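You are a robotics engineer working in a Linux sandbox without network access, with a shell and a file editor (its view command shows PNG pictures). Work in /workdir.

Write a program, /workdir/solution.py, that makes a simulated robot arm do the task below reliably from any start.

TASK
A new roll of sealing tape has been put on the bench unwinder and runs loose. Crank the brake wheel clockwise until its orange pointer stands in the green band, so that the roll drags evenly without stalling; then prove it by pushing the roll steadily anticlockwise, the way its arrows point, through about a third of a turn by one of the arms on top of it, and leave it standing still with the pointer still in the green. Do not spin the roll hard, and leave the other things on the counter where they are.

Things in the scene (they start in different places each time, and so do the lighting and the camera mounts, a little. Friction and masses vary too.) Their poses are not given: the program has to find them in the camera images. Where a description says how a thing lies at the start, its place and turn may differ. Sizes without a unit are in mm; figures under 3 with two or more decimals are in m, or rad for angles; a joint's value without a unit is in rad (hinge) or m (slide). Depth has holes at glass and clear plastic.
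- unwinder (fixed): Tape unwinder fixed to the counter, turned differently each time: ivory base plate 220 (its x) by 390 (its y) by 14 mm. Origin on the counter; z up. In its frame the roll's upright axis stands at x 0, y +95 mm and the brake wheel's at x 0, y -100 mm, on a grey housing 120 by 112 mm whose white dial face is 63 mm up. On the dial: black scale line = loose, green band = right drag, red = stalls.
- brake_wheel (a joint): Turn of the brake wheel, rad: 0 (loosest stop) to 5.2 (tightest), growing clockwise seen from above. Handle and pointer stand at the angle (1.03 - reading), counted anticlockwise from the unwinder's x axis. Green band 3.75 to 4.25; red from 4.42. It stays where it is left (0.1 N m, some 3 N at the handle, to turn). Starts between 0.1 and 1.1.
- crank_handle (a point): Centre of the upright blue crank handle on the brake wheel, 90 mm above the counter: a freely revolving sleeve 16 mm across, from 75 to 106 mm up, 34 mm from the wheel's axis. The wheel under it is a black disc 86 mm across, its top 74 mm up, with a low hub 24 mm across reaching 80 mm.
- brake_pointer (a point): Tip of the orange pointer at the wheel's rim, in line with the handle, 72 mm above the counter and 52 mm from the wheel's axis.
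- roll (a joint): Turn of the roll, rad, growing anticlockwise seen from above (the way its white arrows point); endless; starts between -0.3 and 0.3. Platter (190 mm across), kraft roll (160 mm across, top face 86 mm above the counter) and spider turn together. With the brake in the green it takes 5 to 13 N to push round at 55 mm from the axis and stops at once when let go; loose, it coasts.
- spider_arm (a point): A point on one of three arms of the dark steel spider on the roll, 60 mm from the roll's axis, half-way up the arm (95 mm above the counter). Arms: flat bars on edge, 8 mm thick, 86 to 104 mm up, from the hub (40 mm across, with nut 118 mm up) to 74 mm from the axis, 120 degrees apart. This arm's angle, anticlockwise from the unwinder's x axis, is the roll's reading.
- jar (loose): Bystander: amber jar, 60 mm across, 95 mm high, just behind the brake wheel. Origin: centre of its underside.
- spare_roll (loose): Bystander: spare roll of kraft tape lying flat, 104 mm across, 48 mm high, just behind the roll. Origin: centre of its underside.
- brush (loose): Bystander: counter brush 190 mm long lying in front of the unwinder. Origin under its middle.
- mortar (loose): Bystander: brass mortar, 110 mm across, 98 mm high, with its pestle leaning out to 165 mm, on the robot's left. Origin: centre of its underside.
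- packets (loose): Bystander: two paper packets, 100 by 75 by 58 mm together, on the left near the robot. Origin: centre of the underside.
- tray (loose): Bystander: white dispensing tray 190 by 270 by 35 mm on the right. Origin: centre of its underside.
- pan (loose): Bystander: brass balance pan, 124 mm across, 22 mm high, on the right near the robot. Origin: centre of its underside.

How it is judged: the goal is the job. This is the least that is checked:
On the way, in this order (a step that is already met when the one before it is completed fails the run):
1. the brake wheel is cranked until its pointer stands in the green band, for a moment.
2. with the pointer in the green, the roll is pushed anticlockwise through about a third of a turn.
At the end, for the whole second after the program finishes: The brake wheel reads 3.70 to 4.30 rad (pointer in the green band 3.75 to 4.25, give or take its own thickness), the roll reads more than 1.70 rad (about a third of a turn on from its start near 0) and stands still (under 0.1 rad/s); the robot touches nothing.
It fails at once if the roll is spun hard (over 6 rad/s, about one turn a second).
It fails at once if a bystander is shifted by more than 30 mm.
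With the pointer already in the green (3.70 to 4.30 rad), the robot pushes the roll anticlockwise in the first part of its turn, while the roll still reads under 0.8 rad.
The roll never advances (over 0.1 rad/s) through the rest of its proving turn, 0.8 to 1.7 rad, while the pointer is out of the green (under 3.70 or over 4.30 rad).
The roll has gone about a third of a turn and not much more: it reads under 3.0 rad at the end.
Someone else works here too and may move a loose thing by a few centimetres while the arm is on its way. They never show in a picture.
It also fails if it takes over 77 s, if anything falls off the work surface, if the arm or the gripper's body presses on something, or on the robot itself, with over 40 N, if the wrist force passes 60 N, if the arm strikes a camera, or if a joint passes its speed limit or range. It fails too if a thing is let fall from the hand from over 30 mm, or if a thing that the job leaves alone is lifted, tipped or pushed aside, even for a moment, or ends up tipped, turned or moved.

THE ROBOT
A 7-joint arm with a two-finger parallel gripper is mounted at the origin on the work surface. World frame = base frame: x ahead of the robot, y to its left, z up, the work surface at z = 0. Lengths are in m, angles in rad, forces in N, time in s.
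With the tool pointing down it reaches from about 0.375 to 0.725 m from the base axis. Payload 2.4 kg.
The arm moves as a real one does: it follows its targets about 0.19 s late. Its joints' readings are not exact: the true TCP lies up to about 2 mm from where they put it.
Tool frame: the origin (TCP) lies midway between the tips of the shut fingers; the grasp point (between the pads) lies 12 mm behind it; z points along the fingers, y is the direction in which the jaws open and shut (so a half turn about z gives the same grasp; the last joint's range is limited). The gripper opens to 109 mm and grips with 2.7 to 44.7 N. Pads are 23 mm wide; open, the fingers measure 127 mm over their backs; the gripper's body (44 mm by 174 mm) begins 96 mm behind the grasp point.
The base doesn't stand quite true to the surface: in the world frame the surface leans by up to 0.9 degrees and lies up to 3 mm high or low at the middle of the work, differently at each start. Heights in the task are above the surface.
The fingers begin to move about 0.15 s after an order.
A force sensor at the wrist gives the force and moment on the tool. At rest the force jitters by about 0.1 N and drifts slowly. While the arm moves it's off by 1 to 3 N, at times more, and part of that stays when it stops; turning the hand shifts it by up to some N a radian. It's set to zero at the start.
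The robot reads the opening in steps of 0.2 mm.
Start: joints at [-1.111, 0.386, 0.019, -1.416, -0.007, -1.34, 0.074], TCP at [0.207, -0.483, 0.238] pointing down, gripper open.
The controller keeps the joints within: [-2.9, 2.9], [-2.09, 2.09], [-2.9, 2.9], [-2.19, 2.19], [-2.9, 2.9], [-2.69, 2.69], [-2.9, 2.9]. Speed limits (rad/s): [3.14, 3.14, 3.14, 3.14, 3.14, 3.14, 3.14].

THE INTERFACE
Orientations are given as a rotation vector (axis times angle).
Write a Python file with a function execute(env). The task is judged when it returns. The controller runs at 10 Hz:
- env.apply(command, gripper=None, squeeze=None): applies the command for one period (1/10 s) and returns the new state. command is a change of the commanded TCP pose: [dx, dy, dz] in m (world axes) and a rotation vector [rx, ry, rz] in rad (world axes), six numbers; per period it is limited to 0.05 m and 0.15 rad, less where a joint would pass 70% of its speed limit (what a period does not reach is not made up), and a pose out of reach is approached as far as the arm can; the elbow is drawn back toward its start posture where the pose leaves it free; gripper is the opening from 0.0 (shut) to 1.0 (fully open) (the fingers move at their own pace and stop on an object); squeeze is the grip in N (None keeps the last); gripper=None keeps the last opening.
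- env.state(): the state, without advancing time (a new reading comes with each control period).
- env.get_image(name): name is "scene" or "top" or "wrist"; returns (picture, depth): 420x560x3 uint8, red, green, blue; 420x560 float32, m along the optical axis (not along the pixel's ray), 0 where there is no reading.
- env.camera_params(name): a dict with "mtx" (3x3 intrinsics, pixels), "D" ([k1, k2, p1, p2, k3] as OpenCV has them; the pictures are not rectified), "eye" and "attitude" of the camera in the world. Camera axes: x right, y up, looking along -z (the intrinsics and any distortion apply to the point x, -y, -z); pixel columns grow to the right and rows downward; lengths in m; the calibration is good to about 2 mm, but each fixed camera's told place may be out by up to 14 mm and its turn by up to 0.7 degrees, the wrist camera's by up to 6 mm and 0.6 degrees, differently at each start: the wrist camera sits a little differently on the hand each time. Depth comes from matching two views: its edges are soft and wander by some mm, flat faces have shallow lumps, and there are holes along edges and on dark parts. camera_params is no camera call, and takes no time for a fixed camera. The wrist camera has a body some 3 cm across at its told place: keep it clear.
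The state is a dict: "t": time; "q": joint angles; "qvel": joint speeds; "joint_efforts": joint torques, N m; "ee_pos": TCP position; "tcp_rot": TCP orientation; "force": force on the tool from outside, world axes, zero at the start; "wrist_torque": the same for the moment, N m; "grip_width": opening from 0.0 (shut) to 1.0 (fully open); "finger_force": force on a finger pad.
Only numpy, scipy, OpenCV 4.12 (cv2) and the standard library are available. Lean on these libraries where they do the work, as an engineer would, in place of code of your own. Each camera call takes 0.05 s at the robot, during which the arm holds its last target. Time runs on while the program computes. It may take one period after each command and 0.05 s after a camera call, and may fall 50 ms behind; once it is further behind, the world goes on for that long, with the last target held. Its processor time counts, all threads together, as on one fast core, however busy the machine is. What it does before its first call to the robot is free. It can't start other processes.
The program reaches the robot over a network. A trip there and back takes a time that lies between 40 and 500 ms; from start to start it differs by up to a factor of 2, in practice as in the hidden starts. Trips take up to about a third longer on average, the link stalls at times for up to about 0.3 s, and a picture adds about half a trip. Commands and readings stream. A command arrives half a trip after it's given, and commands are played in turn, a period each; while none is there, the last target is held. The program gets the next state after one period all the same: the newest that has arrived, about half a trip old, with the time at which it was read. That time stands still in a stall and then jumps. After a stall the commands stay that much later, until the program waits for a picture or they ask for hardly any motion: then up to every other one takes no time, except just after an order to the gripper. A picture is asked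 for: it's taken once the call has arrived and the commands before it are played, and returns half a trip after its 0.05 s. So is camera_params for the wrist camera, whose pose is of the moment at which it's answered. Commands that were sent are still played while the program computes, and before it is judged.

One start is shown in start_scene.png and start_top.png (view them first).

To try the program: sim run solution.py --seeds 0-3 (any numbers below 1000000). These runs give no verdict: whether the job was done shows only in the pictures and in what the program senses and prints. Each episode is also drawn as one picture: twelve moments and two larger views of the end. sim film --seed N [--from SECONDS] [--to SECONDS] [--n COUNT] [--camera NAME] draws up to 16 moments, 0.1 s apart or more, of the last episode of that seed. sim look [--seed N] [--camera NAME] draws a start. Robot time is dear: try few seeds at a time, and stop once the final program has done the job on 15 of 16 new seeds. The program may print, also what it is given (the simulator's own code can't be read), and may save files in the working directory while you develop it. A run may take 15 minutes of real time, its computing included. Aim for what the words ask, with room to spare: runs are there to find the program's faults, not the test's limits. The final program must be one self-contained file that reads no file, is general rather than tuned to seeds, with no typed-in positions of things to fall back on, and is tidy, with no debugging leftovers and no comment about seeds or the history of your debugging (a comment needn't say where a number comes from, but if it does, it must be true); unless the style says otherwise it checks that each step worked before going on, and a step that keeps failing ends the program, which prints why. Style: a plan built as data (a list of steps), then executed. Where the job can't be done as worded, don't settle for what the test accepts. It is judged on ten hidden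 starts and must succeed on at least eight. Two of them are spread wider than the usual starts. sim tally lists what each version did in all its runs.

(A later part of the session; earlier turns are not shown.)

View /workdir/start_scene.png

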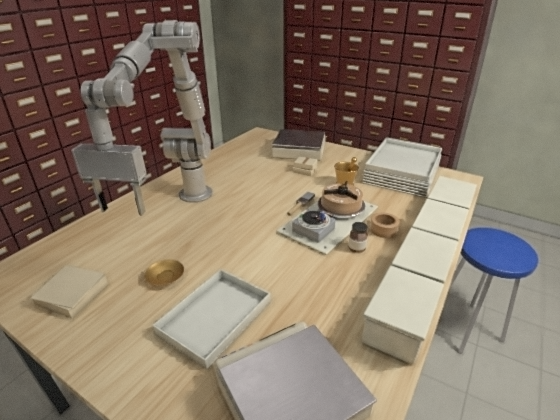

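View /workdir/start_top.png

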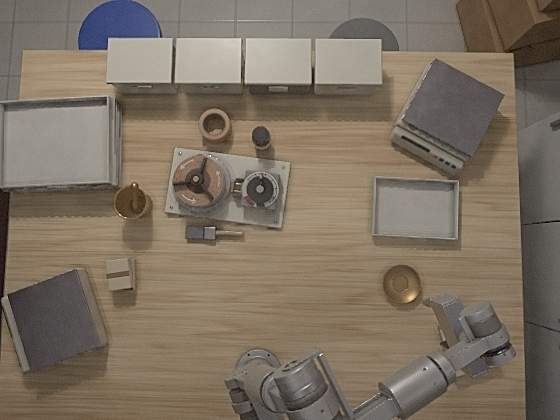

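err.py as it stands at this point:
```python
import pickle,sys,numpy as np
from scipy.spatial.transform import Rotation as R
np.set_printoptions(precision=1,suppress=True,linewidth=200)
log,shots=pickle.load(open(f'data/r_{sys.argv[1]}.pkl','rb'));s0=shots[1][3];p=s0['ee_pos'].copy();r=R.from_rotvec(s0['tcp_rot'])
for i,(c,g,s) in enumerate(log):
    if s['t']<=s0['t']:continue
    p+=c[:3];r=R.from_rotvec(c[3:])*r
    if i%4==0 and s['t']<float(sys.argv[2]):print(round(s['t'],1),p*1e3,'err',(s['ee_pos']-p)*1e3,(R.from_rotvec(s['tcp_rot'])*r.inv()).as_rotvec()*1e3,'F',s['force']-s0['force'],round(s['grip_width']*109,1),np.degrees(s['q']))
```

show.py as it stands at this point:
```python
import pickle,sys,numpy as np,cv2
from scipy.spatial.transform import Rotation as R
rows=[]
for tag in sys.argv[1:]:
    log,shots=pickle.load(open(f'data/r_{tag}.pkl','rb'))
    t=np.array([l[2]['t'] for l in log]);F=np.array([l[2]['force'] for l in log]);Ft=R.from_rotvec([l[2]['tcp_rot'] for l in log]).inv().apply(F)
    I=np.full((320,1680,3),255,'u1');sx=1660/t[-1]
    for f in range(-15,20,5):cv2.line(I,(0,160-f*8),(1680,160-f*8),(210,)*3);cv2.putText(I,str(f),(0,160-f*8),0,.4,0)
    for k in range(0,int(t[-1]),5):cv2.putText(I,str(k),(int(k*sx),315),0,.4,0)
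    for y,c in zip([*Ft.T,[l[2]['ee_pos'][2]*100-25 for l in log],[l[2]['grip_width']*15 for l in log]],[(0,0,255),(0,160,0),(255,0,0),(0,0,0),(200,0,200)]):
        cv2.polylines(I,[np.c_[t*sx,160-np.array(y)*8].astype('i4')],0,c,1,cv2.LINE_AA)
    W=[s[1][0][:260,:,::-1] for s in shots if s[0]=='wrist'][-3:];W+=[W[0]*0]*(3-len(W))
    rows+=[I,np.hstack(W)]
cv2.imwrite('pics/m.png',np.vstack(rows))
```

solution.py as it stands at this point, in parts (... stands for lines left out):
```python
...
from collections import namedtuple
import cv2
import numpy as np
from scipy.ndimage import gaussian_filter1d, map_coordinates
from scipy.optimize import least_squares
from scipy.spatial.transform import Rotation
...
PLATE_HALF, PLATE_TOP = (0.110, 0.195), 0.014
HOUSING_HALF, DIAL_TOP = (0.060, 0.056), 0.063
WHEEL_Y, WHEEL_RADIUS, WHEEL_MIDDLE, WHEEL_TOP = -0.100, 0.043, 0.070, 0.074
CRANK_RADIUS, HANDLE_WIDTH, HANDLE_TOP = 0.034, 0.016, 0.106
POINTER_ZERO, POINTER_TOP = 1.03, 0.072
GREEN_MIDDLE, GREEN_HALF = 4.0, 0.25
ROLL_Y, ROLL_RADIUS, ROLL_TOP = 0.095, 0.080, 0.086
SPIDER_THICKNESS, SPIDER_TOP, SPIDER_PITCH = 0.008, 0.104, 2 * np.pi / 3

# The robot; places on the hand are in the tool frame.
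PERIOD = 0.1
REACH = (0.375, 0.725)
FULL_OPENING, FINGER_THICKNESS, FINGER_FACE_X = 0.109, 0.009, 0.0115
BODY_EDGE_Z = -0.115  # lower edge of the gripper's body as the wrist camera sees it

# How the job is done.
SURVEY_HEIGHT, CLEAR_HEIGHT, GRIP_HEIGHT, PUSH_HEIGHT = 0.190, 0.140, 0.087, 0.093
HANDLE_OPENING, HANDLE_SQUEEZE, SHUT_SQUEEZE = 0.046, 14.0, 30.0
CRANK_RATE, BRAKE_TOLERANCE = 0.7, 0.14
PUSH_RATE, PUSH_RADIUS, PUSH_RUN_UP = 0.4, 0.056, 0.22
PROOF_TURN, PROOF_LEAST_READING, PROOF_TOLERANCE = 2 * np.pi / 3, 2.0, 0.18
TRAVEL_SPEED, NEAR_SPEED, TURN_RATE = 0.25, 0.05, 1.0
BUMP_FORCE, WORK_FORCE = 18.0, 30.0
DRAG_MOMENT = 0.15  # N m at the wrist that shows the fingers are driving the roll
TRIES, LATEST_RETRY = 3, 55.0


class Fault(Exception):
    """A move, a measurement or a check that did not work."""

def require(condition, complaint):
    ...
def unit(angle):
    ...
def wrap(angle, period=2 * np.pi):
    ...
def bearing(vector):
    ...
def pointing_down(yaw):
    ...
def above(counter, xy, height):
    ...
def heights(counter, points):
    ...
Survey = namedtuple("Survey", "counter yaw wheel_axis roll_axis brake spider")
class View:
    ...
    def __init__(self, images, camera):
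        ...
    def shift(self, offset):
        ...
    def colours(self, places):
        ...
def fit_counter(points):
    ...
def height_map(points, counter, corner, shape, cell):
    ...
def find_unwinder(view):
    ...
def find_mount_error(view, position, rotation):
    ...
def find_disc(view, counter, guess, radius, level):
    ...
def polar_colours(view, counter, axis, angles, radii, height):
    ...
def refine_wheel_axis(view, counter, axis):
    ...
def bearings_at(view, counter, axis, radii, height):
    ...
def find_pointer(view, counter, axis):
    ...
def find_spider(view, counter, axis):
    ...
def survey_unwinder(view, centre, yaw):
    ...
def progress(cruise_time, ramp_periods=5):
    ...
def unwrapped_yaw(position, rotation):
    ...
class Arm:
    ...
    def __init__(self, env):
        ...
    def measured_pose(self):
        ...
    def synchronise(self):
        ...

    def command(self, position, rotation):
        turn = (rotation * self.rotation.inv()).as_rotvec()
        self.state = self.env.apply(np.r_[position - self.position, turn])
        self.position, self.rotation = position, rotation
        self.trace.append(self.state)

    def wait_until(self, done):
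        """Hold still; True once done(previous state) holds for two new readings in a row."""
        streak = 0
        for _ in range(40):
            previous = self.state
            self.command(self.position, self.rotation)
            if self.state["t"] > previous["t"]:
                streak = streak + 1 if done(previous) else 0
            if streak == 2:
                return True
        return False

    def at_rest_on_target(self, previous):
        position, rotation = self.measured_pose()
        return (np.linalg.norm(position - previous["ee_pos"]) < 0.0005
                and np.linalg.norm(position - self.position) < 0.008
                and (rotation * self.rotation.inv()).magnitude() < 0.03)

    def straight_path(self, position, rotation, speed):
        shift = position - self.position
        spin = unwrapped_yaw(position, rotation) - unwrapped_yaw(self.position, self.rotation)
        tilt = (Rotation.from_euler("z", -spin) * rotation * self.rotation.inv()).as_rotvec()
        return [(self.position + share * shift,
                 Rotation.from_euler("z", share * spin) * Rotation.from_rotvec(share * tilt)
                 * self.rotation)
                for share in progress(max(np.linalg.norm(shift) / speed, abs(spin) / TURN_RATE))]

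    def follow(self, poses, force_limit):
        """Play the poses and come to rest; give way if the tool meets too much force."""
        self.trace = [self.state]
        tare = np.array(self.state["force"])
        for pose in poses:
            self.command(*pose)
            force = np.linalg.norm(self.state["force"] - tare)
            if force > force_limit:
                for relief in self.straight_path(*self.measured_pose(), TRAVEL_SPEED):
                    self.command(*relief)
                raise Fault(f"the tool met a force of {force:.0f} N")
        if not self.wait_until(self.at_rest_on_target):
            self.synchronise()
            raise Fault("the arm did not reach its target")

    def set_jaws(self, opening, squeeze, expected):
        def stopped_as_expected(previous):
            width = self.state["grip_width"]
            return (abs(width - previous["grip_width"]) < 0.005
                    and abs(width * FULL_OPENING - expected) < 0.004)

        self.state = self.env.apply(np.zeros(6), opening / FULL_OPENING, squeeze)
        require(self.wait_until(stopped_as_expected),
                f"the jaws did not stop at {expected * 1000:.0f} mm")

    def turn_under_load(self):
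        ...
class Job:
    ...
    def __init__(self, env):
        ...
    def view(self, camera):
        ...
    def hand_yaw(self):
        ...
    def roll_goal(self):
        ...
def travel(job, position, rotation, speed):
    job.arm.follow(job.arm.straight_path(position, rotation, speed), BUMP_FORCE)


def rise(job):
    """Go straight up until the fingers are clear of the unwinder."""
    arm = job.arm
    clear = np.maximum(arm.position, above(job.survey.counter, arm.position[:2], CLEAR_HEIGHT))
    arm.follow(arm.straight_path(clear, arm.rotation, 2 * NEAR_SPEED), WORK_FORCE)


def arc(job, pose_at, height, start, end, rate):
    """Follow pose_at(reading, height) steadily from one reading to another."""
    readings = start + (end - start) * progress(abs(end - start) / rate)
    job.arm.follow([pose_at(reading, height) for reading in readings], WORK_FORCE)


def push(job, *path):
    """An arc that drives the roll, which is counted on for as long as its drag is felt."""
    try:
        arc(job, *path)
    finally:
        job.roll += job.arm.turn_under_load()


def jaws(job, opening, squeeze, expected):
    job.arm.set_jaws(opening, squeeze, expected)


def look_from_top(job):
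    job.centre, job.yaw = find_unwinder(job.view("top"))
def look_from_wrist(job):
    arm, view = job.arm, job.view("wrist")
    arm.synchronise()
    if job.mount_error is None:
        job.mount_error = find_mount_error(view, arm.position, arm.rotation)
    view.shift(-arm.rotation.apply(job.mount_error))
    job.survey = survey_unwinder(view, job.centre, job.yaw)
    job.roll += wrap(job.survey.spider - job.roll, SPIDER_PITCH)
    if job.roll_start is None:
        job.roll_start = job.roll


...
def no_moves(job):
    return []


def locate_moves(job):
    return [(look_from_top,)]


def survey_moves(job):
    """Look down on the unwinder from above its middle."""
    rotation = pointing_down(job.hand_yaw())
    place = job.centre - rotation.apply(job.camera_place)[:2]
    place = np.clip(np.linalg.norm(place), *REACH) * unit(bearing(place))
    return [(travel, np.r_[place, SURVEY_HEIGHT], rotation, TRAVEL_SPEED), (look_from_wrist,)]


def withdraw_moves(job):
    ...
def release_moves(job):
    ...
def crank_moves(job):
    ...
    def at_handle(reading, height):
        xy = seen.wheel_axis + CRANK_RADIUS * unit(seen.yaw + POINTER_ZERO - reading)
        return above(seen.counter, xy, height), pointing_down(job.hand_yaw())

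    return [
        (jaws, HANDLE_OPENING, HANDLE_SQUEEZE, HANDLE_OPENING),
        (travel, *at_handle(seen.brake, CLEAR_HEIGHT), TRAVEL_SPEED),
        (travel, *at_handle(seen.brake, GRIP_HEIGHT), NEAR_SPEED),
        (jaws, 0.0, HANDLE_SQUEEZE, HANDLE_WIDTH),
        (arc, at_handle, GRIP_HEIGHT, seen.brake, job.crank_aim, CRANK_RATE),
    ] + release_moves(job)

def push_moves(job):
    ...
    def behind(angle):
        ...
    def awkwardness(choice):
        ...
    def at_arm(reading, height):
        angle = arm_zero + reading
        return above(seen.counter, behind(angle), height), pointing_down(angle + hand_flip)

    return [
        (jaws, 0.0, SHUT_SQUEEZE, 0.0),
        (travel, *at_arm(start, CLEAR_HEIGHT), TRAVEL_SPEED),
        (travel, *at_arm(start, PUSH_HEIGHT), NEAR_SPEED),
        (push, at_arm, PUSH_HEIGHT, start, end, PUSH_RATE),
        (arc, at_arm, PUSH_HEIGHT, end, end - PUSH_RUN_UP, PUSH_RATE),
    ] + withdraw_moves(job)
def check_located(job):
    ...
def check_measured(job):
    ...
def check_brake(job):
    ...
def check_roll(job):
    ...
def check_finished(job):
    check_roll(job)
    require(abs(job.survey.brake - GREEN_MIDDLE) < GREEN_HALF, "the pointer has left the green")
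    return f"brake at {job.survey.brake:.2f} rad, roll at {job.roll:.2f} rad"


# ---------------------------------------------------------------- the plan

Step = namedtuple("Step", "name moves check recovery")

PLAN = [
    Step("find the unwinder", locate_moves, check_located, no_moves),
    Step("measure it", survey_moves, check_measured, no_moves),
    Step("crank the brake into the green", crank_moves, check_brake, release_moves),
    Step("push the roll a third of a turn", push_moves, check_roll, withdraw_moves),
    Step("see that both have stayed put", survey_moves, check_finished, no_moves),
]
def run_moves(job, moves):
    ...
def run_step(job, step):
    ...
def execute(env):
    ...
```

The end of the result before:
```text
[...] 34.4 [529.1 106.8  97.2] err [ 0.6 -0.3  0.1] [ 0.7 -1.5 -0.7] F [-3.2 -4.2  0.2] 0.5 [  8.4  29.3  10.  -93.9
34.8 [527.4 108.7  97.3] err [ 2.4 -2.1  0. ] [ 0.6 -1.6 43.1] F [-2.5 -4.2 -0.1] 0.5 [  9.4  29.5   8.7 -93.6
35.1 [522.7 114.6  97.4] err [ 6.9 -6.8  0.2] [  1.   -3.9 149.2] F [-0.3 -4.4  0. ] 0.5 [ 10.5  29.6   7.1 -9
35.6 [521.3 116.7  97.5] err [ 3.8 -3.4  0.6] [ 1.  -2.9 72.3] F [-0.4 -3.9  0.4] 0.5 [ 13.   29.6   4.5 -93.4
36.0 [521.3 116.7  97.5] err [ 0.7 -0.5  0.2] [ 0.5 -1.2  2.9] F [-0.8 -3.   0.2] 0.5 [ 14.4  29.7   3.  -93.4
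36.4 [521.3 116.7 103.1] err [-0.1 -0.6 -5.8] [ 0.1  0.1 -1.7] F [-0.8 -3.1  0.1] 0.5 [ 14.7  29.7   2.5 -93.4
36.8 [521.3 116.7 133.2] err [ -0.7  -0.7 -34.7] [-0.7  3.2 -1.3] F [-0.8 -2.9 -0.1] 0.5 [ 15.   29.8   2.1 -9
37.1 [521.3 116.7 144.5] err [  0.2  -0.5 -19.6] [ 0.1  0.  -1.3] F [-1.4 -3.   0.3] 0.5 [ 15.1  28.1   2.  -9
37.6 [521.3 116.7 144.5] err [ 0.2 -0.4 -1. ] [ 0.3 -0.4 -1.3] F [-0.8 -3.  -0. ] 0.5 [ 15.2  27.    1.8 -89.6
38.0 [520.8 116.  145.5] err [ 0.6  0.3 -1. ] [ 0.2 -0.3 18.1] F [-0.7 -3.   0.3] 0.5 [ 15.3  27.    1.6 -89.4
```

```bash
cd /workdir; python3 - <<'E'
s=open('solution.py').read()
def rep(a,b):
    global s
    assert s.count(a)==1,a
    s=s.replace(a,b)
def between(a,b,new):
    global s
    i=s.index(a);j=s.index(b,i);s=s[:i]+new+s[j:]
rep("PERIOD = 0.1\n","PERIOD, LONGEST_LAG = 0.1, 0.7\n")
rep("= 0.046, 14.0, 30.0","= 0.056, 14.0, 30.0")
rep("BUMP_FORCE, WORK_FORCE = 18.0, 30.0\n","""# Force allowed on the way and distance allowed from the target; the arm gives under load.
FREE_LIMITS, LOADED_LIMITS = (20.0, 0.008), (30.0, 0.025)
""")
between("    def wait_until","    def straight_path",'''    def wait_until(self, done, readings=2):
        """Hold still; True once done(previous state) holds for some new readings in a row."""
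        streak = 0
        for _ in range(35):
            previous = self.state
            self.command(self.position, self.rotation)
            if self.state["t"] > previous["t"]:
                streak = streak + 1 if done(previous) else 0
            if streak == readings:
                return True
        return False

    def moved_since(self, previous):
        return np.linalg.norm(self.state["ee_pos"] - previous["ee_pos"])

''')
between("    def follow","        self.trace = [self.state]",'''    def follow(self, poses, force_limit, slack):
        """Play the poses and come to rest; give way if the tool meets too much force."""
''')
between("        if not self.wait_until(self.at_rest","    def set_jaws",'''        due = self.state["t"] + LONGEST_LAG

        def arrived(previous):
            position, rotation = self.measured_pose()
            return (self.state["t"] > due and self.moved_since(previous) < 0.0005
                    and np.linalg.norm(position - self.position) < slack
                    and (rotation * self.rotation.inv()).magnitude() < 0.06)

        require(self.wait_until(arrived), "the arm did not reach its target")

''')
rep("speed), BUMP_FORCE)","speed), *FREE_LIMITS)")
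rep("NEAR_SPEED), WORK_FORCE)","NEAR_SPEED), *LOADED_LIMITS)")
rep("readings], WORK_FORCE)","readings], *LOADED_LIMITS)")
rep("def jaws(job",'''def make_up(job, pose_at, height, goal, rate):
    """Lead the target on along an arc while the load holds the hand short of the goal."""
    place = pose_at(goal, height)[0]
    tangent = (pose_at(goal + 0.01, height)[0] - place) / 0.01
    target = goal
    for _ in range(4):
        shortfall = (place - job.arm.state["ee_pos"]) @ tangent / (tangent @ tangent)
        if abs(shortfall) < 0.06:
            return
        lead = np.clip(shortfall, -0.1, 0.1)
        arc(job, pose_at, height, target, target + lead, rate)
        target += lead


def jaws(job''')
rep('''    arm, view = job.arm, job.view("wrist")
''','''    arm = job.arm
    arm.wait_until(lambda previous: arm.moved_since(previous) < 0.00015, readings=5)
    view = job.view("wrist")
''')
rep('''job.crank_aim, CRANK_RATE),
''','''job.crank_aim, CRANK_RATE),
        (make_up, at_handle, GRIP_HEIGHT, job.crank_aim, CRANK_RATE),
''')
rep('''        (arc, at_arm, PUSH_HEIGHT, end, end - PUSH_RUN_UP, PUSH_RATE),
''','''        (make_up, at_arm, PUSH_HEIGHT, end, PUSH_RATE),
        (travel, *at_arm(end - PUSH_RUN_UP, PUSH_HEIGHT), NEAR_SPEED),
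''')
open('solution.py','w').write(s)
E
cat solution.py wrap.py > dev.py; (sim run dev.py --seeds 107;sim run dev.py --seeds 109) | tee out.txt; python3 err.py 0.40507 26 | cut -c1-110 | awk '$1>15||$1<9';python3 show.py $(awk '/tag/{print $2}' out.txt)
```

View /workdir/pics/m.png

```text
seed 107: ran (58.13 s, 0.49 s of it while the program computed)
  peaks (forces smoothed over 0.04 s; joint_speed as a share of its limit): {'wrist_N': 11.01, 'joint_speed': 0.33}
  printed:
    tag 0.40507
    find the unwinder: at x 0.602 m, y 0.062 m, turned 0.00 rad
    measure it: brake at 0.75 rad, roll at -0.20 rad
    crank the brake into the green: brake at 4.02 rad
    push the roll a third of a turn: turned 2.20 rad to 2.00 rad
    see that both have stayed put: brake at 4.02 rad, roll at 2.00 rad
    Done.
seed 107 drawn, picture: /workdir/pics/film_26_107.png
1 run
seed 109: ran (54.65 s, 0.56 s of it while the program computed)
  peaks (forces smoothed over 0.04 s; joint_speed as a share of its limit): {'wrist_N': 9.76, 'joint_speed': 0.34}
  printed:
    tag 0.40497
    find the unwinder: at x 0.511 m, y -0.078 m, turned -0.17 rad
    measure it: brake at 0.68 rad, roll at -0.18 rad
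    crank the brake into the green: brake at 4.01 rad
    push the roll a third of a turn: turned 2.24 rad to 2.06 rad
    see that both have stayed put: brake at 4.00 rad, roll at 2.06 rad
    Done.
seed 109 drawn, picture: /workdir/pics/film_27_109.png
1 run
7.9 [526.1  83.2 192.5] err [ 0. -0.  0.] [-0. -0. -0.] F [ 0.1 -0.1 -0. ] 109.1 [  8.8  23.7   6.1 -86.1  -2.
8.3 [526.1  83.2 192.5] err [ 0. -0.  0.] [ 0.  -0.1 -0. ] F [ 0.1 -0.1 -0.1] 76.1 [  9.1  23.8   5.7 -86.   -
8.7 [526.1  83.2 192.5] err [ 0.  0. -0.] [ 0. -0.  0.] F [0.1 0.1 0.1] 56.1 [  9.6  23.9   5.  -85.9  -2.4 -7
15.1 [644.6 -32.6  85.5] err [ 0.2 17.4 -0.1] [7.9 3.6 3.1] F [-4.5  2.   5.6] 15.7 [ -0.8  42.4   4.4 -71.6  
15.5 [640.5 -41.1  85.5] err [ 5.3 11.8 -0.1] [ 4.1 -1.5  1.8] F [-2.9  4.1  8.2] 15.7 [ -1.8  42.4   4.3 -71.
15.9 [634.4 -48.1  85.5] err [ 8.6  9.  -0. ] [ 2.3 -4.   1.5] F [-1.4  4.5  9.3] 15.7 [ -2.6  42.    4.1 -72.
16.3 [626.5 -53.2  85.5] err [11.9  6.8  0.1] [ 1.7 -8.1  1.4] F [0.4 3.4 8.4] 15.7 [ -3.1  41.4   3.9 -73.5  
16.7 [617.5 -56.   85.4] err [14.8  3.8  0.2] [  0.4 -12.7   1.3] F [1.5 3.  7.7] 15.7 [ -3.5  40.6   3.6 -75.
17.1 [608.2 -56.2  85.5] err [15.4 -0.7  0.3] [ -2.  -14.1   0.2] F [3.1 1.6 7. ] 15.7 [ -3.7  39.6   3.3 -77.
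17.5 [599.1 -53.8  85.5] err [15.3 -4.9  0.4] [ -3.2 -14.5  -1.8] F [3.2 0.6 6.4] 15.7 [ -3.7  38.7   2.9 -78.
17.9 [591.  -49.   85.5] err [14.1 -9.   0.4] [ -4.5 -14.5  -2.9] F [ 2.8 -0.3  6.1] 15.7 [ -3.5  37.7   2.6 -
18.3 [584.5 -42.2  85.5] err [ 12.5 -13.    0.4] [ -4.6 -14.7  -6.4] F [3.7 0.1 5.9] 15.7 [ -3.1  36.8   2.3 -
18.7 [580.2 -33.9  85.6] err [ 10.5 -17.2   0.4] [ -8.9 -14.2  -6.2] F [ 3.  -0.8  5.4] 15.7 [ -2.5  36.1   2.
19.1 [578.9 -29.4  85.6] err [  6.6 -16.4   0.4] [-11.9 -12.1  -9.3] F [ 2.5 -2.3  5.5] 15.7 [ -1.6  35.7   1.
19.5 [578.9 -29.4  85.6] err [  4.8 -13.9   0.4] [-13.5 -11.2 -11.5] F [ 2.  -2.5  5.4] 15.7 [ -1.2  35.5   1.
19.9 [578.9 -29.4  85.6] err [  4.7 -13.7   0.4] [-13.5 -11.1 -11.8] F [ 2.  -2.3  5.2] 15.7 [ -1.2  35.5   1.
20.3 [578.6 -27.8  85.6] err [  4.7 -15.    0.4] [-13.2 -10.7  -9.2] F [ 1.3 -2.9  5.7] 15.7 [ -1.1  35.5   1.
20.7 [578.3 -26.1  85.6] err [  4.2 -15.4   0.4] [-14.   -9.6  -7.1] F [ 0.8 -3.2  5.9] 15.7 [ -0.9  35.5   1.
21.1 [578.3 -26.1  85.6] err [  3.5 -14.    0.4] [-14.1  -8.2  -7.3] F [ 0.5 -3.3  6.3] 15.7 [ -0.8  35.4   1.
21.5 [578.3 -26.1  85.6] err [  3.4 -14.    0.4] [-14.   -8.1  -7.5] F [ 0.4 -3.4  5.9] 15.7 [ -0.7  35.5   1.
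21.9 [578.2 -23.7  85.6] err [  3.6 -16.2   0.4] [-14.1  -8.   -7.5] F [ 0.2 -3.4  5.7] 15.7 [ -0.7  35.5   1.
22.3 [578.1 -22.7  85.6] err [  2.6 -15.    0.4] [-14.2  -5.3  -7.4] F [ 0.3 -3.4  5.9] 15.7 [ -0.5  35.4   1.
22.7 [578.1 -22.7  85.6] err [  2.2 -14.2   0.3] [-14.3  -4.5  -7.5] F [-0.  -3.4  6.3] 15.7 [ -0.4  35.4   1.
23.1 [578.1 -22.3  85.6] err [  2.2 -14.4   0.3] [-14.3  -4.5  -7.6] F [ 0.  -3.3  6.3] 15.7 [ -0.3  35.4   1.
23.5 [578.3 -19.6  85.6] err [  2.  -16.8   0.3] [-14.6  -4.2  -7.7] F [-0.4 -3.5  6.4] 15.7 [ -0.3  35.4   1.
23.9 [578.3 -19.3  85.6] err [  1.3 -15.3   0.3] [-15.1  -2.3  -8.2] F [-2.  -3.9  7.7] 15.7 [ -0.1  35.4   1.
24.3 [578.3 -19.3  85.6] err [  1.2 -14.9   0.3] [-15.2  -2.1  -8.2] F [-1.9 -4.   7.6] 15.7 [ -0.   35.4   1.
24.7 [578.4 -18.3  85.6] err [  1.1 -16.    0.3] [-15.3  -2.1  -8.2] F [-1.9 -4.1  7.6] 15.7 [ -0.   35.4   1.
25.1 [578.8 -15.9  85.6] err [  0.5 -17.3   0.3] [-15.5  -1.2  -8.4] F [-2.7 -3.9  7.4] 15.7 [  0.1  35.4   1.
25.5 [578.8 -15.9  85.6] err [  0.  -15.3   0.3] [-15.5   0.4  -8.5] F [-3.3 -3.9  7.9] 15.7 [  0.3  35.4   1.
25.9 [578.8 -15.9  85.6] err [  0.  -15.1   0.3] [-15.5   0.5  -8.4] F [-3.6 -3.9  7.7] 15.7 [  0.3  35.4   1.
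```

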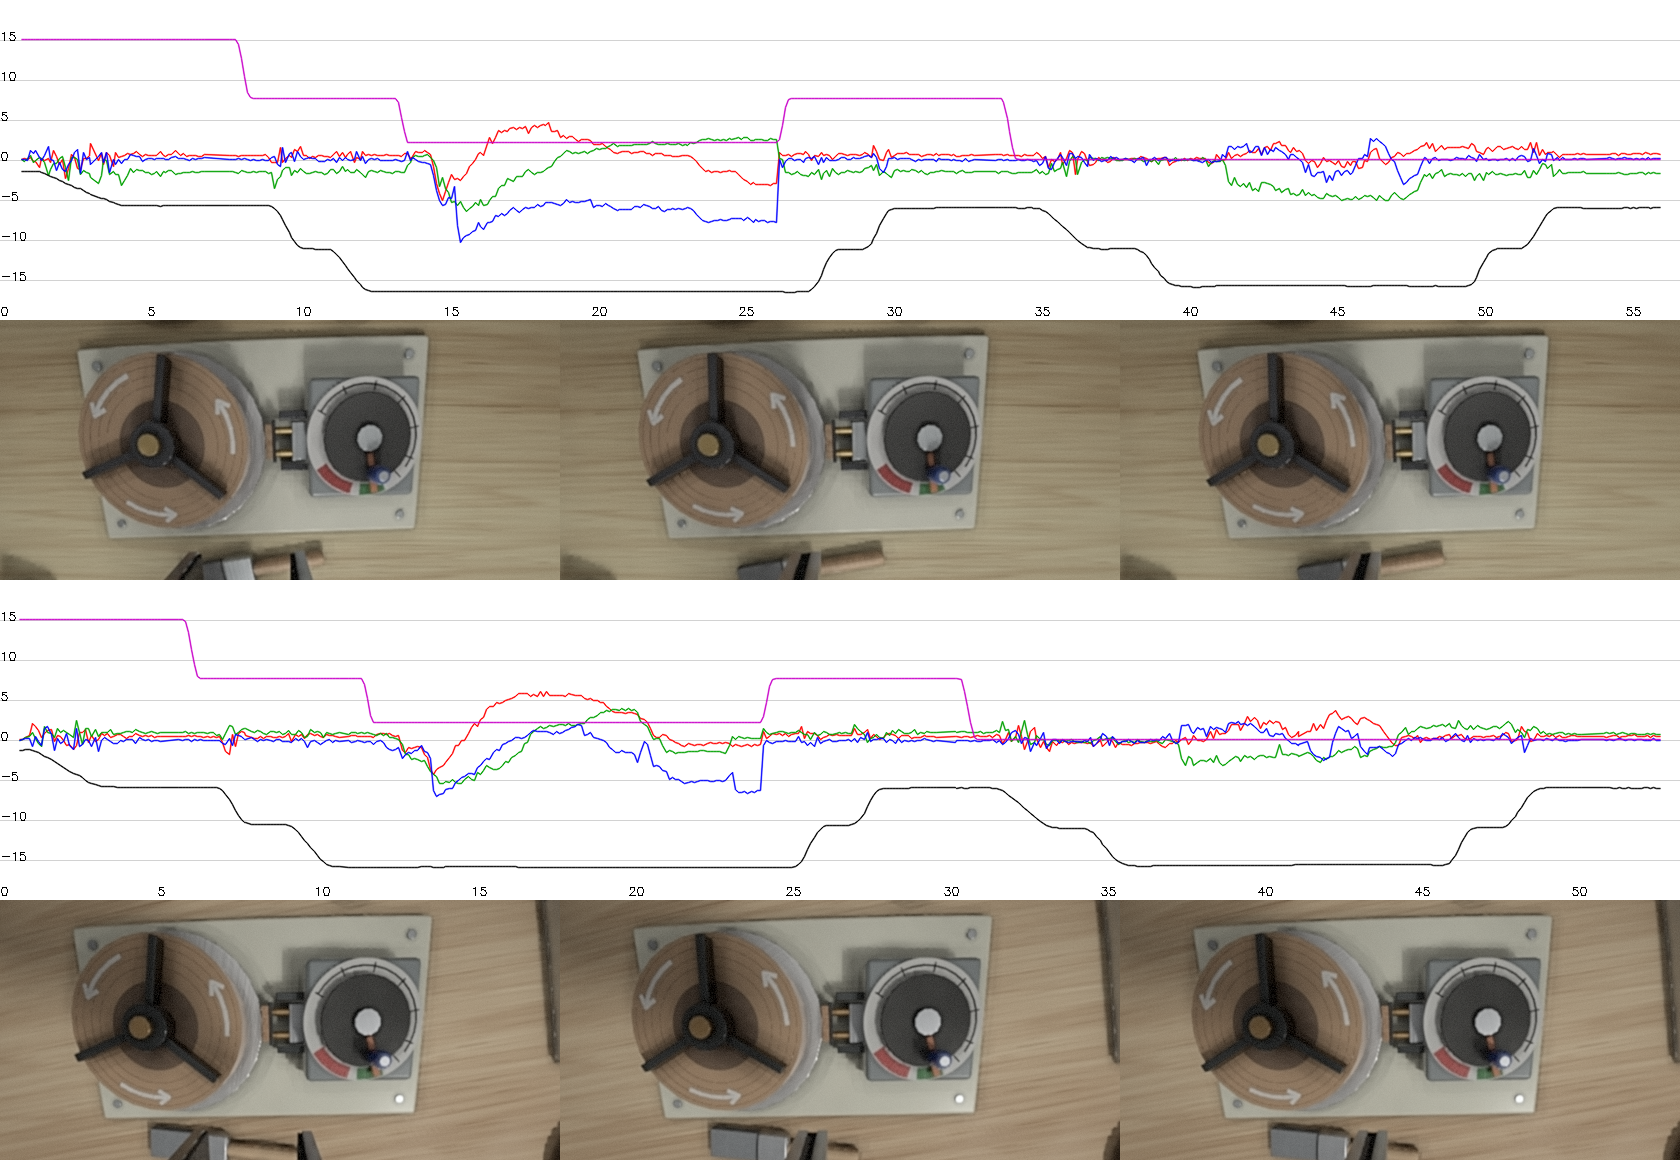

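```bash
cd /workdir; python3 err.py 0.40497 25 | cut -c1-110 | awk '$1>17'; python3 -c "
import pickle,numpy as np
np.set_printoptions(precision=2,suppress=True,linewidth=250)
for tag in ('0.40507','0.40497'):
  log,sh=pickle.load(open(f'data/r_{tag}.pkl','rb'))
  for s in sh[1:4]:
    P=np.array([l[2]['ee_pos'] for l in log if -3.6<l[2]['t']-s[3]['t']<0]);print(np.linalg.norm(np.diff(P,axis=0),axis=1)*1e3)
"
python3 - <<'E'
s=open('solution.py').read()
def rep(a,b):
    global s
    assert s.count(a)==1,a
    s=s.replace(a,b)
i=s.index("    target = goal\n");j=s.index("def jaws(job")
s=s[:i]+'''
    def poses():
        lead, streak = 0.0, 0
        for _ in range(50):
            shortfall = (place - job.arm.state["ee_pos"]) @ tangent / (tangent @ tangent)
            streak = streak + 1 if abs(shortfall) < MAKE_UP_TOLERANCE else 0
            if streak == (4 if lead else 1):
                return
            lead = np.clip(lead + MAKE_UP_GAIN * PERIOD * shortfall, -MOST_LEAD, MOST_LEAD)
            yield pose_at(goal + lead, height)

    job.arm.follow(poses(), *LOADED_LIMITS)


'''+s[j:]
rep("TRAVEL_SPEED, NEAR_SPEED,","MAKE_UP_GAIN, MAKE_UP_TOLERANCE, MOST_LEAD = 0.8, 0.05, 0.6\nTRAVEL_SPEED, NEAR_SPEED,")
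rep("(30.0, 0.025)","(30.0, 0.030)")
rep("< 0.00015, readings=5","< 0.0002, readings=3")
rep('''def survey_moves(job):''','''def look_again_moves(job):
    return [(look_from_wrist,)]


def survey_moves(job):''')
rep('put", survey_moves','put", look_again_moves')
open('solution.py','w').write(s)
E
cat solution.py wrap.py > dev.py; (sim run dev.py --seeds 107;sim run dev.py --seeds 109) | tee out.txt; for t in 0.40507 0.40497; do python3 err.py $t 25 | cut -c1-110 | awk '$1>17';echo;done
```

```text
17.1 [ 468.5 -155.8   90.7] err [  3.1 -12.6   0.3] [-6.7 -5.8 -3.4] F [ 4.9 -1.4 -1.1] 15.7 [-14.6  27.1  -1.
17.5 [ 468.4 -154.4   90.7] err [ 1.1 -8.7  0.3] [-6.2 -5.3 -7.4] F [ 5.  -1.7 -1. ] 15.7 [ -14.    26.8   -1.
17.9 [ 468.4 -154.4   90.7] err [ 0.7 -7.5  0.3] [-6.4 -5.  -7.8] F [ 4.9 -1.9 -1.1] 15.7 [ -13.8   26.7   -1.
18.3 [ 468.4 -153.3   90.7] err [ 0.7 -8.4  0.3] [-6.3 -5.1 -8.4] F [ 5.  -1.8 -1.8] 15.7 [ -13.7   26.7   -1.
18.7 [ 468.5 -151.    90.7] err [ 0.4 -9.7  0.3] [-6.7 -4.4 -7.9] F [ 4.4 -2.4 -0.8] 15.7 [ -13.5   26.7   -1.
19.1 [ 468.5 -151.    90.7] err [-0.4 -3.6  0.2] [-3.8 -0.6 -2.8] F [ 3.8 -3.2 -0.2] 15.7 [ -12.9   26.6   -1.
19.5 [ 468.5 -151.    90.7] err [-0.4 -0.7  0.1] [-1.1  0.5 -0.6] F [ 2.7 -3.3  1.1] 15.7 [ -12.7   26.6   -1.
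19.9 [ 468.4 -152.4   90.7] err [-0.3  1.2  0.1] [-0.3  0.5 -0.6] F [ 2.5 -3.2  1.4] 15.7 [ -12.7   26.6   -1.
20.3 [ 468.4 -153.9   90.7] err [-0.3  2.7  0.1] [0.6 0.3 2.5] F [ 2.4 -2.9  2.7] 15.7 [ -12.7   26.6   -1.5 -
20.7 [ 468.4 -153.9   90.7] err [-0.2  2.6  0.1] [4.6 0.1 0.9] F [ 1.  -0.   1.8] 15.7 [ -12.9   26.6   -1.5 -
21.1 [ 468.4 -154.2   90.7] err [-0.2  2.8  0.1] [2.2 2.1 1.7] F [0.6 1.6 3.7] 15.7 [ -12.7   26.7   -1.5 -100
21.5 [ 468.5 -156.6   90.7] err [-0.4  2.7  0. ] [1.  1.  0.1] F [-0.2  2.7  4.8] 15.7 [ -13.    26.7   -1.6 -
21.9 [ 468.6 -156.9   90.8] err [-0.2  0.2  0. ] [ 0.2  0.3 -0.7] F [-0.4  2.5  5.2] 15.7 [ -13.2   26.8   -1.
22.3 [ 468.6 -156.9   90.8] err [-0.2 -0.1  0.1] [ 0.1  0.2 -0.6] F [-0.6  2.4  4.9] 15.7 [ -13.2   26.8   -1.
22.7 [ 468.5 -156.1   90.7] err [-0.1 -1.   0.1] [ 0.1  0.2 -0.7] F [-0.3  2.5  5. ] 15.7 [ -13.2   26.8   -1.
23.1 [ 468.4 -154.2   90.7] err [-0.  -2.9  0.1] [ 0.   0.2 -1.8] F [-0.1  2.7  4.9] 15.7 [ -13.2   26.8   -1.
23.5 [ 468.4 -154.2   90.7] err [-0.  -2.9  0.1] [-1.8  0.2 -2.5] F [-0.9  0.8  6.4] 15.7 [ -13.1   26.8   -1.
23.9 [ 468.4 -154.2   90.7] err [-0.  -2.9  0.1] [-1.7  0.2 -2.5] F [-0.9  1.   6.3] 15.7 [ -13.1   26.8   -1.
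24.3 [ 468.4 -154.2   90.7] err [ 1.  -3.4 -0.3] [-2.9 -3.7 -3.1] F [ 0.6 -0.6  0.5] 21.6 [ -13.1   26.8   -1.
24.7 [ 468.4 -154.2   90.7] err [-0.2 -1.1 -0.7] [-0.7  0.7 -1.5] F [ 0.3 -0.   0. ] 55.9 [ -12.9   26.8   -1.
[15.3   6.02  1.95  1.85  1.88  1.05  1.45  0.93  0.53  0.29  0.15  0.21  0.48  1.49  0.35  0.21  0.8   0.88  0.96  0.95  0.3   0.5   0.29  0.17  0.11  0.04  0.01  0.02  0.01]
[8.72 4.77 2.08 0.54 0.22 0.19 0.18 0.22 0.19 0.34 0.26 0.32 0.76 0.39 0.24 0.14 0.3  0.2  0.17 0.09 0.07 0.06 0.04 0.22 0.16 0.09 0.05 0.03 0.01 0.01]
[ 0.23  0.16  0.1   0.09  0.1   0.1   0.1   0.86  2.33  4.55  6.87  8.19  8.88 11.42  9.36 10.29  7.55  6.08  2.85  2.12  1.18  0.46  0.24  0.18  0.14  0.06  0.05  0.05  0.05  0.03]
[24.9  24.88 22.81 26.94 24.85 24.77 22.68 26.3  21.67 21.74 18.2  11.02  5.65  1.48  0.78  1.73  1.11  1.64  1.53  0.55  0.35  0.32  0.51  0.72  0.55  0.43  0.22  0.12  0.09  0.04  0.01  0.02]
[ 0.03  0.02  0.02  0.23  2.37  7.09 10.89 18.12 22.76 20.61 15.52 14.72  7.58  3.24  0.84  0.78  2.05  1.09  0.58  0.4   0.36  0.21  0.15  0.09  0.43  0.24  0.15  0.14  0.12  0.06  0.03]
[ 0.08  0.1   0.07  0.07  0.67  2.62  4.21  7.21  8.81  9.28 10.62 11.68  9.76  7.26  6.74  4.15  2.07  1.42  0.55  0.41  0.38  0.3   0.45  0.25  0.17  0.11  0.08  0.02  0.04  0.03]
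seed 107: ran (52.39 s, 0.56 s of it while the program computed)
  peaks (forces smoothed over 0.04 s; joint_speed as a share of its limit): {'wrist_N': 10.9, 'joint_speed': 0.33}
  printed:
    tag 0.40507
    find the unwinder: at x 0.602 m, y 0.062 m, turned 0.00 rad
    measure it: brake at 0.75 rad, roll at -0.20 rad
    crank the brake into the green: brake at 4.05 rad
    push the roll a third of a turn: turned 2.20 rad to 2.00 rad
    see that both have stayed put: brake at 4.05 rad, roll at 2.00 rad
    Done.
seed 107 drawn, picture: /workdir/pics/film_28_107.png
1 run
seed 109: ran (50.0 s, 0.57 s of it while the program computed)
  peaks (forces smoothed over 0.04 s; joint_speed as a share of its limit): {'wrist_N': 10.05, 'joint_speed': 0.34}
  printed:
    tag 0.40497
    find the unwinder: at x 0.511 m, y -0.078 m, turned -0.17 rad
    measure it: brake at 0.68 rad, roll at -0.18 rad
    crank the brake into the green: brake at 4.05 rad
    push the roll a third of a turn: turned 2.23 rad to 2.05 rad
    see that both have stayed put: brake at 4.04 rad, roll at 2.06 rad
    Done.
seed 109 drawn, picture: /workdir/pics/film_29_109.png
1 run
17.1 [596.9 -52.9  85.2] err [15.2 -5.9  0.4] [ -2.9 -14.6  -2.6] F [3.2 1.1 6.8] 15.7 [ -3.8  38.4   2.9 -79.
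17.5 [589.2 -47.6  85.2] err [ 13.9 -10.    0.4] [ -5.  -14.5  -3.1] F [ 3.2 -0.3  5.8] 15.7 [ -3.4  37.5   2.
17.9 [583.2 -40.3  85.3] err [ 12.1 -14.    0.4] [ -4.9 -14.8  -7. ] F [ 3.5 -0.1  5.1] 15.7 [ -3.   36.6   2.
18.3 [579.5 -32.2  85.3] err [  8.6 -16.7   0.4] [ -8.6 -11.6  -6.4] F [ 2.7 -0.8  5.7] 15.7 [ -2.2  36.    2.
18.7 [578.8 -29.5  85.3] err [  4.6 -13.7   0.4] [-10.9  -9.4  -9.3] F [ 2.6 -2.1  5. ] 15.7 [ -1.4  35.6   1.
19.1 [578.8 -29.5  85.3] err [ 1.2 -6.9  0.3] [-7.4 -3.4 -1.3] F [ 1.  -3.   6.1] 15.7 [ -0.8  35.4   1.6 -85.
19.5 [578.8 -29.5  85.3] err [ 1.  -6.4  0.3] [-7.1 -2.8 -0.8] F [ 0.7 -3.   6.4] 15.7 [ -0.8  35.4   1.6 -85.
19.9 [578.5 -27.5  85.3] err [ 1.3 -8.   0.3] [-7.  -2.6 -0.6] F [ 0.6 -3.4  6.6] 15.7 [ -0.7  35.4   1.6 -85.
20.3 [578.2 -25.8  85.3] err [ 1.  -8.   0.3] [-7.1 -1.9 -0.3] F [ 0.4 -3.4  6.6] 15.7 [ -0.5  35.3   1.5 -85.
20.7 [578.2 -24.6  85.3] err [ 0.6 -7.5  0.3] [-7.2 -1.4 -0.4] F [ 0.2 -3.1  6.4] 15.7 [ -0.3  35.3   1.5 -85.
21.1 [578.1 -23.9  85.3] err [ 0.4 -7.1  0.3] [-7.2 -1.  -0.4] F [-0.  -3.4  6.5] 15.7 [ -0.2  35.3   1.5 -85.
21.5 [578.1 -23.7  85.3] err [ 0.3 -6.6  0.3] [-7.2 -0.7 -0.4] F [ 0.1 -3.3  6.6] 15.7 [ -0.1  35.3   1.4 -85.
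21.9 [578.1 -23.7  85.3] err [ 0.3 -6.4  0.3] [-7.1 -0.6 -0.5] F [ 0.  -3.1  6.5] 15.7 [ -0.1  35.3   1.4 -85.
22.3 [578.1 -23.7  85.3] err [ 0.3 -6.3  0.3] [-7.1 -0.7 -0.6] F [ 0.2 -3.2  6.3] 15.7 [ -0.1  35.3   1.4 -85.
22.7 [578.1 -23.7  85.3] err [-0.5  1.2 -1. ] [ 4.6  1.6 -0.1] F [ 0.   1.  -0.3] 31.6 [  0.1  35.3   1.7 -85.
23.1 [578.1 -23.7  85.3] err [-0.8  4.1 -1.1] [3.3 2.8 4.6] F [-0.   0.2  0. ] 55.9 [  0.4  35.3   1.7 -85.7  
23.5 [578.1 -23.7  95.9] err [ -0.8  -1.1 -11.2] [ 0.6  1.6 -2.4] F [0.1 0.2 0. ] 55.9 [  0.1  35.3   1.6 -85.
23.9 [578.1 -23.7 127.7] err [ -0.5  -2.  -29.8] [-0.6  1.1 -3.8] F [-0.6  0.3 -0.2] 55.9 [  0.   34.5   1.6 -
24.3 [578.1 -23.7 138.3] err [ 0.1  0.  -9.9] [-0.1 -0.3 -0. ] F [0.2 0.2 0.1] 55.9 [  0.1  32.7   1.8 -82.4  
24.7 [578.1 -23.7 138.3] err [-0.   0.6 -0.4] [0.  0.2 1.3] F [-0.   0.2 -0.1] 55.9 [  0.1  32.2   1.9 -81.6  

17.1 [ 468.3 -154.4   90.8] err [ 0.1 -4.8  0.2] [-3.7 -2.6 -5.4] F [ 5.6 -2.1 -2. ] 15.7 [ -13.6   26.7   -1.
17.5 [ 468.3 -154.4   90.8] err [ 0.  -4.6  0.2] [-3.7 -2.7 -5.9] F [ 5.7 -2.2 -2.4] 15.7 [ -13.6   26.7   -1.
17.9 [ 468.3 -153.3   90.8] err [ 0.  -5.6  0.3] [-3.6 -2.9 -6.3] F [ 5.9 -2.3 -3.2] 15.7 [ -13.5   26.7   -1.
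18.3 [ 468.4 -152.    90.7] err [-0.1 -6.1  0.3] [-4.  -2.4 -5.7] F [ 5.4 -2.4 -1.7] 15.7 [ -13.4   26.7   -1.
18.7 [ 468.4 -150.9   90.7] err [-0.3 -6.3  0.3] [-5.1 -2.  -5.1] F [ 5.3 -2.6 -2.1] 15.7 [ -13.2   26.6   -1.
19.1 [ 468.5 -150.1   90.7] err [-0.5 -6.6  0.3] [-6.6 -1.4 -4. ] F [ 5.5 -2.6 -2.1] 15.7 [ -13.    26.6   -1.
19.5 [ 468.6 -149.4   90.7] err [-0.6 -6.8  0.3] [-7.2 -1.2 -3.7] F [ 5.4 -2.7 -2.2] 15.7 [ -12.9   26.6   -1.
19.9 [ 468.7 -148.9   90.7] err [-0.7 -6.7  0.3] [-7.3 -0.9 -3.8] F [ 5.2 -2.7 -2.1] 15.7 [ -12.8   26.6   -1.
20.3 [ 468.7 -148.9   90.7] err [-0.7 -6.4  0.3] [-7.4 -0.8 -3.9] F [ 5.2 -2.8 -2.1] 15.7 [ -12.7   26.6   -1.
20.7 [ 468.7 -148.9   90.7] err [-0.7 -6.3  0.3] [-7.3 -0.8 -4.1] F [ 5.1 -2.8 -2.3] 15.7 [ -12.7   26.6   -1.
21.1 [ 468.7 -148.9   90.7] err [-0.7 -6.3  0.3] [-7.3 -0.9 -4.3] F [ 5.3 -2.8 -2.7] 15.7 [ -12.7   26.6   -1.
21.5 [ 468.7 -148.9   90.7] err [-1.8 -1.1 -0.6] [-0.3  2.5 -1.5] F [ 0.2 -0.1 -0.1] 55.2 [ -12.4   26.6   -1.
21.9 [ 468.7 -148.9   92.5] err [-0.8  0.2 -2.2] [0.2 1.4 0.2] F [ 0.1 -0.1  0. ] 55.9 [ -12.3   26.6   -1.7 -
22.3 [ 468.7 -148.9  117.2] err [ -0.    0.1 -22.6] [ 0.2  0.1 -0.1] F [-0.3 -0.1 -0.6] 55.9 [ -12.3   26.3   
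22.7 [ 468.7 -148.9  141.9] err [  0.2   0.1 -21. ] [ 0.2 -0.5 -0.2] F [-0.1  0.4  0.8] 55.9 [-12.3  24.4  -1.
23.1 [ 468.7 -148.9  143.7] err [ 0.2  0.4 -2. ] [-0.  -0.3  0.9] F [ 0.2  0.3 -0.2] 55.9 [-12.3  23.1  -1.6 -
23.5 [ 468.7 -148.9  143.7] err [ 0.   0.2 -0.1] [0.  0.1 0.5] F [ 0.1 -0.1  0. ] 55.9 [-12.3  23.   -1.5 -96.
23.9 [ 465.3 -136.2  149.2] err [  3.3 -12.7  -5.6] [ 0.   0.  -0.1] F [-0.1  0.  -0.1] 55.9 [-12.4  23.   -1.
24.3 [447.5 -68.6 178.9] err [ 16.6 -61.3 -25.9] [-0.5 -1.4 -3.1] F [-0.1 -1.3  0.1] 55.9 [-10.4  21.3  -1.4 -
24.7 [440.8 -43.3 190. ] err [  6.9 -19.8  -8.8] [ 0.5 -1.6  1.2] F [0.4 0.3 0.7] 55.9 [ -3.   16.2  -0.6 -99.
```

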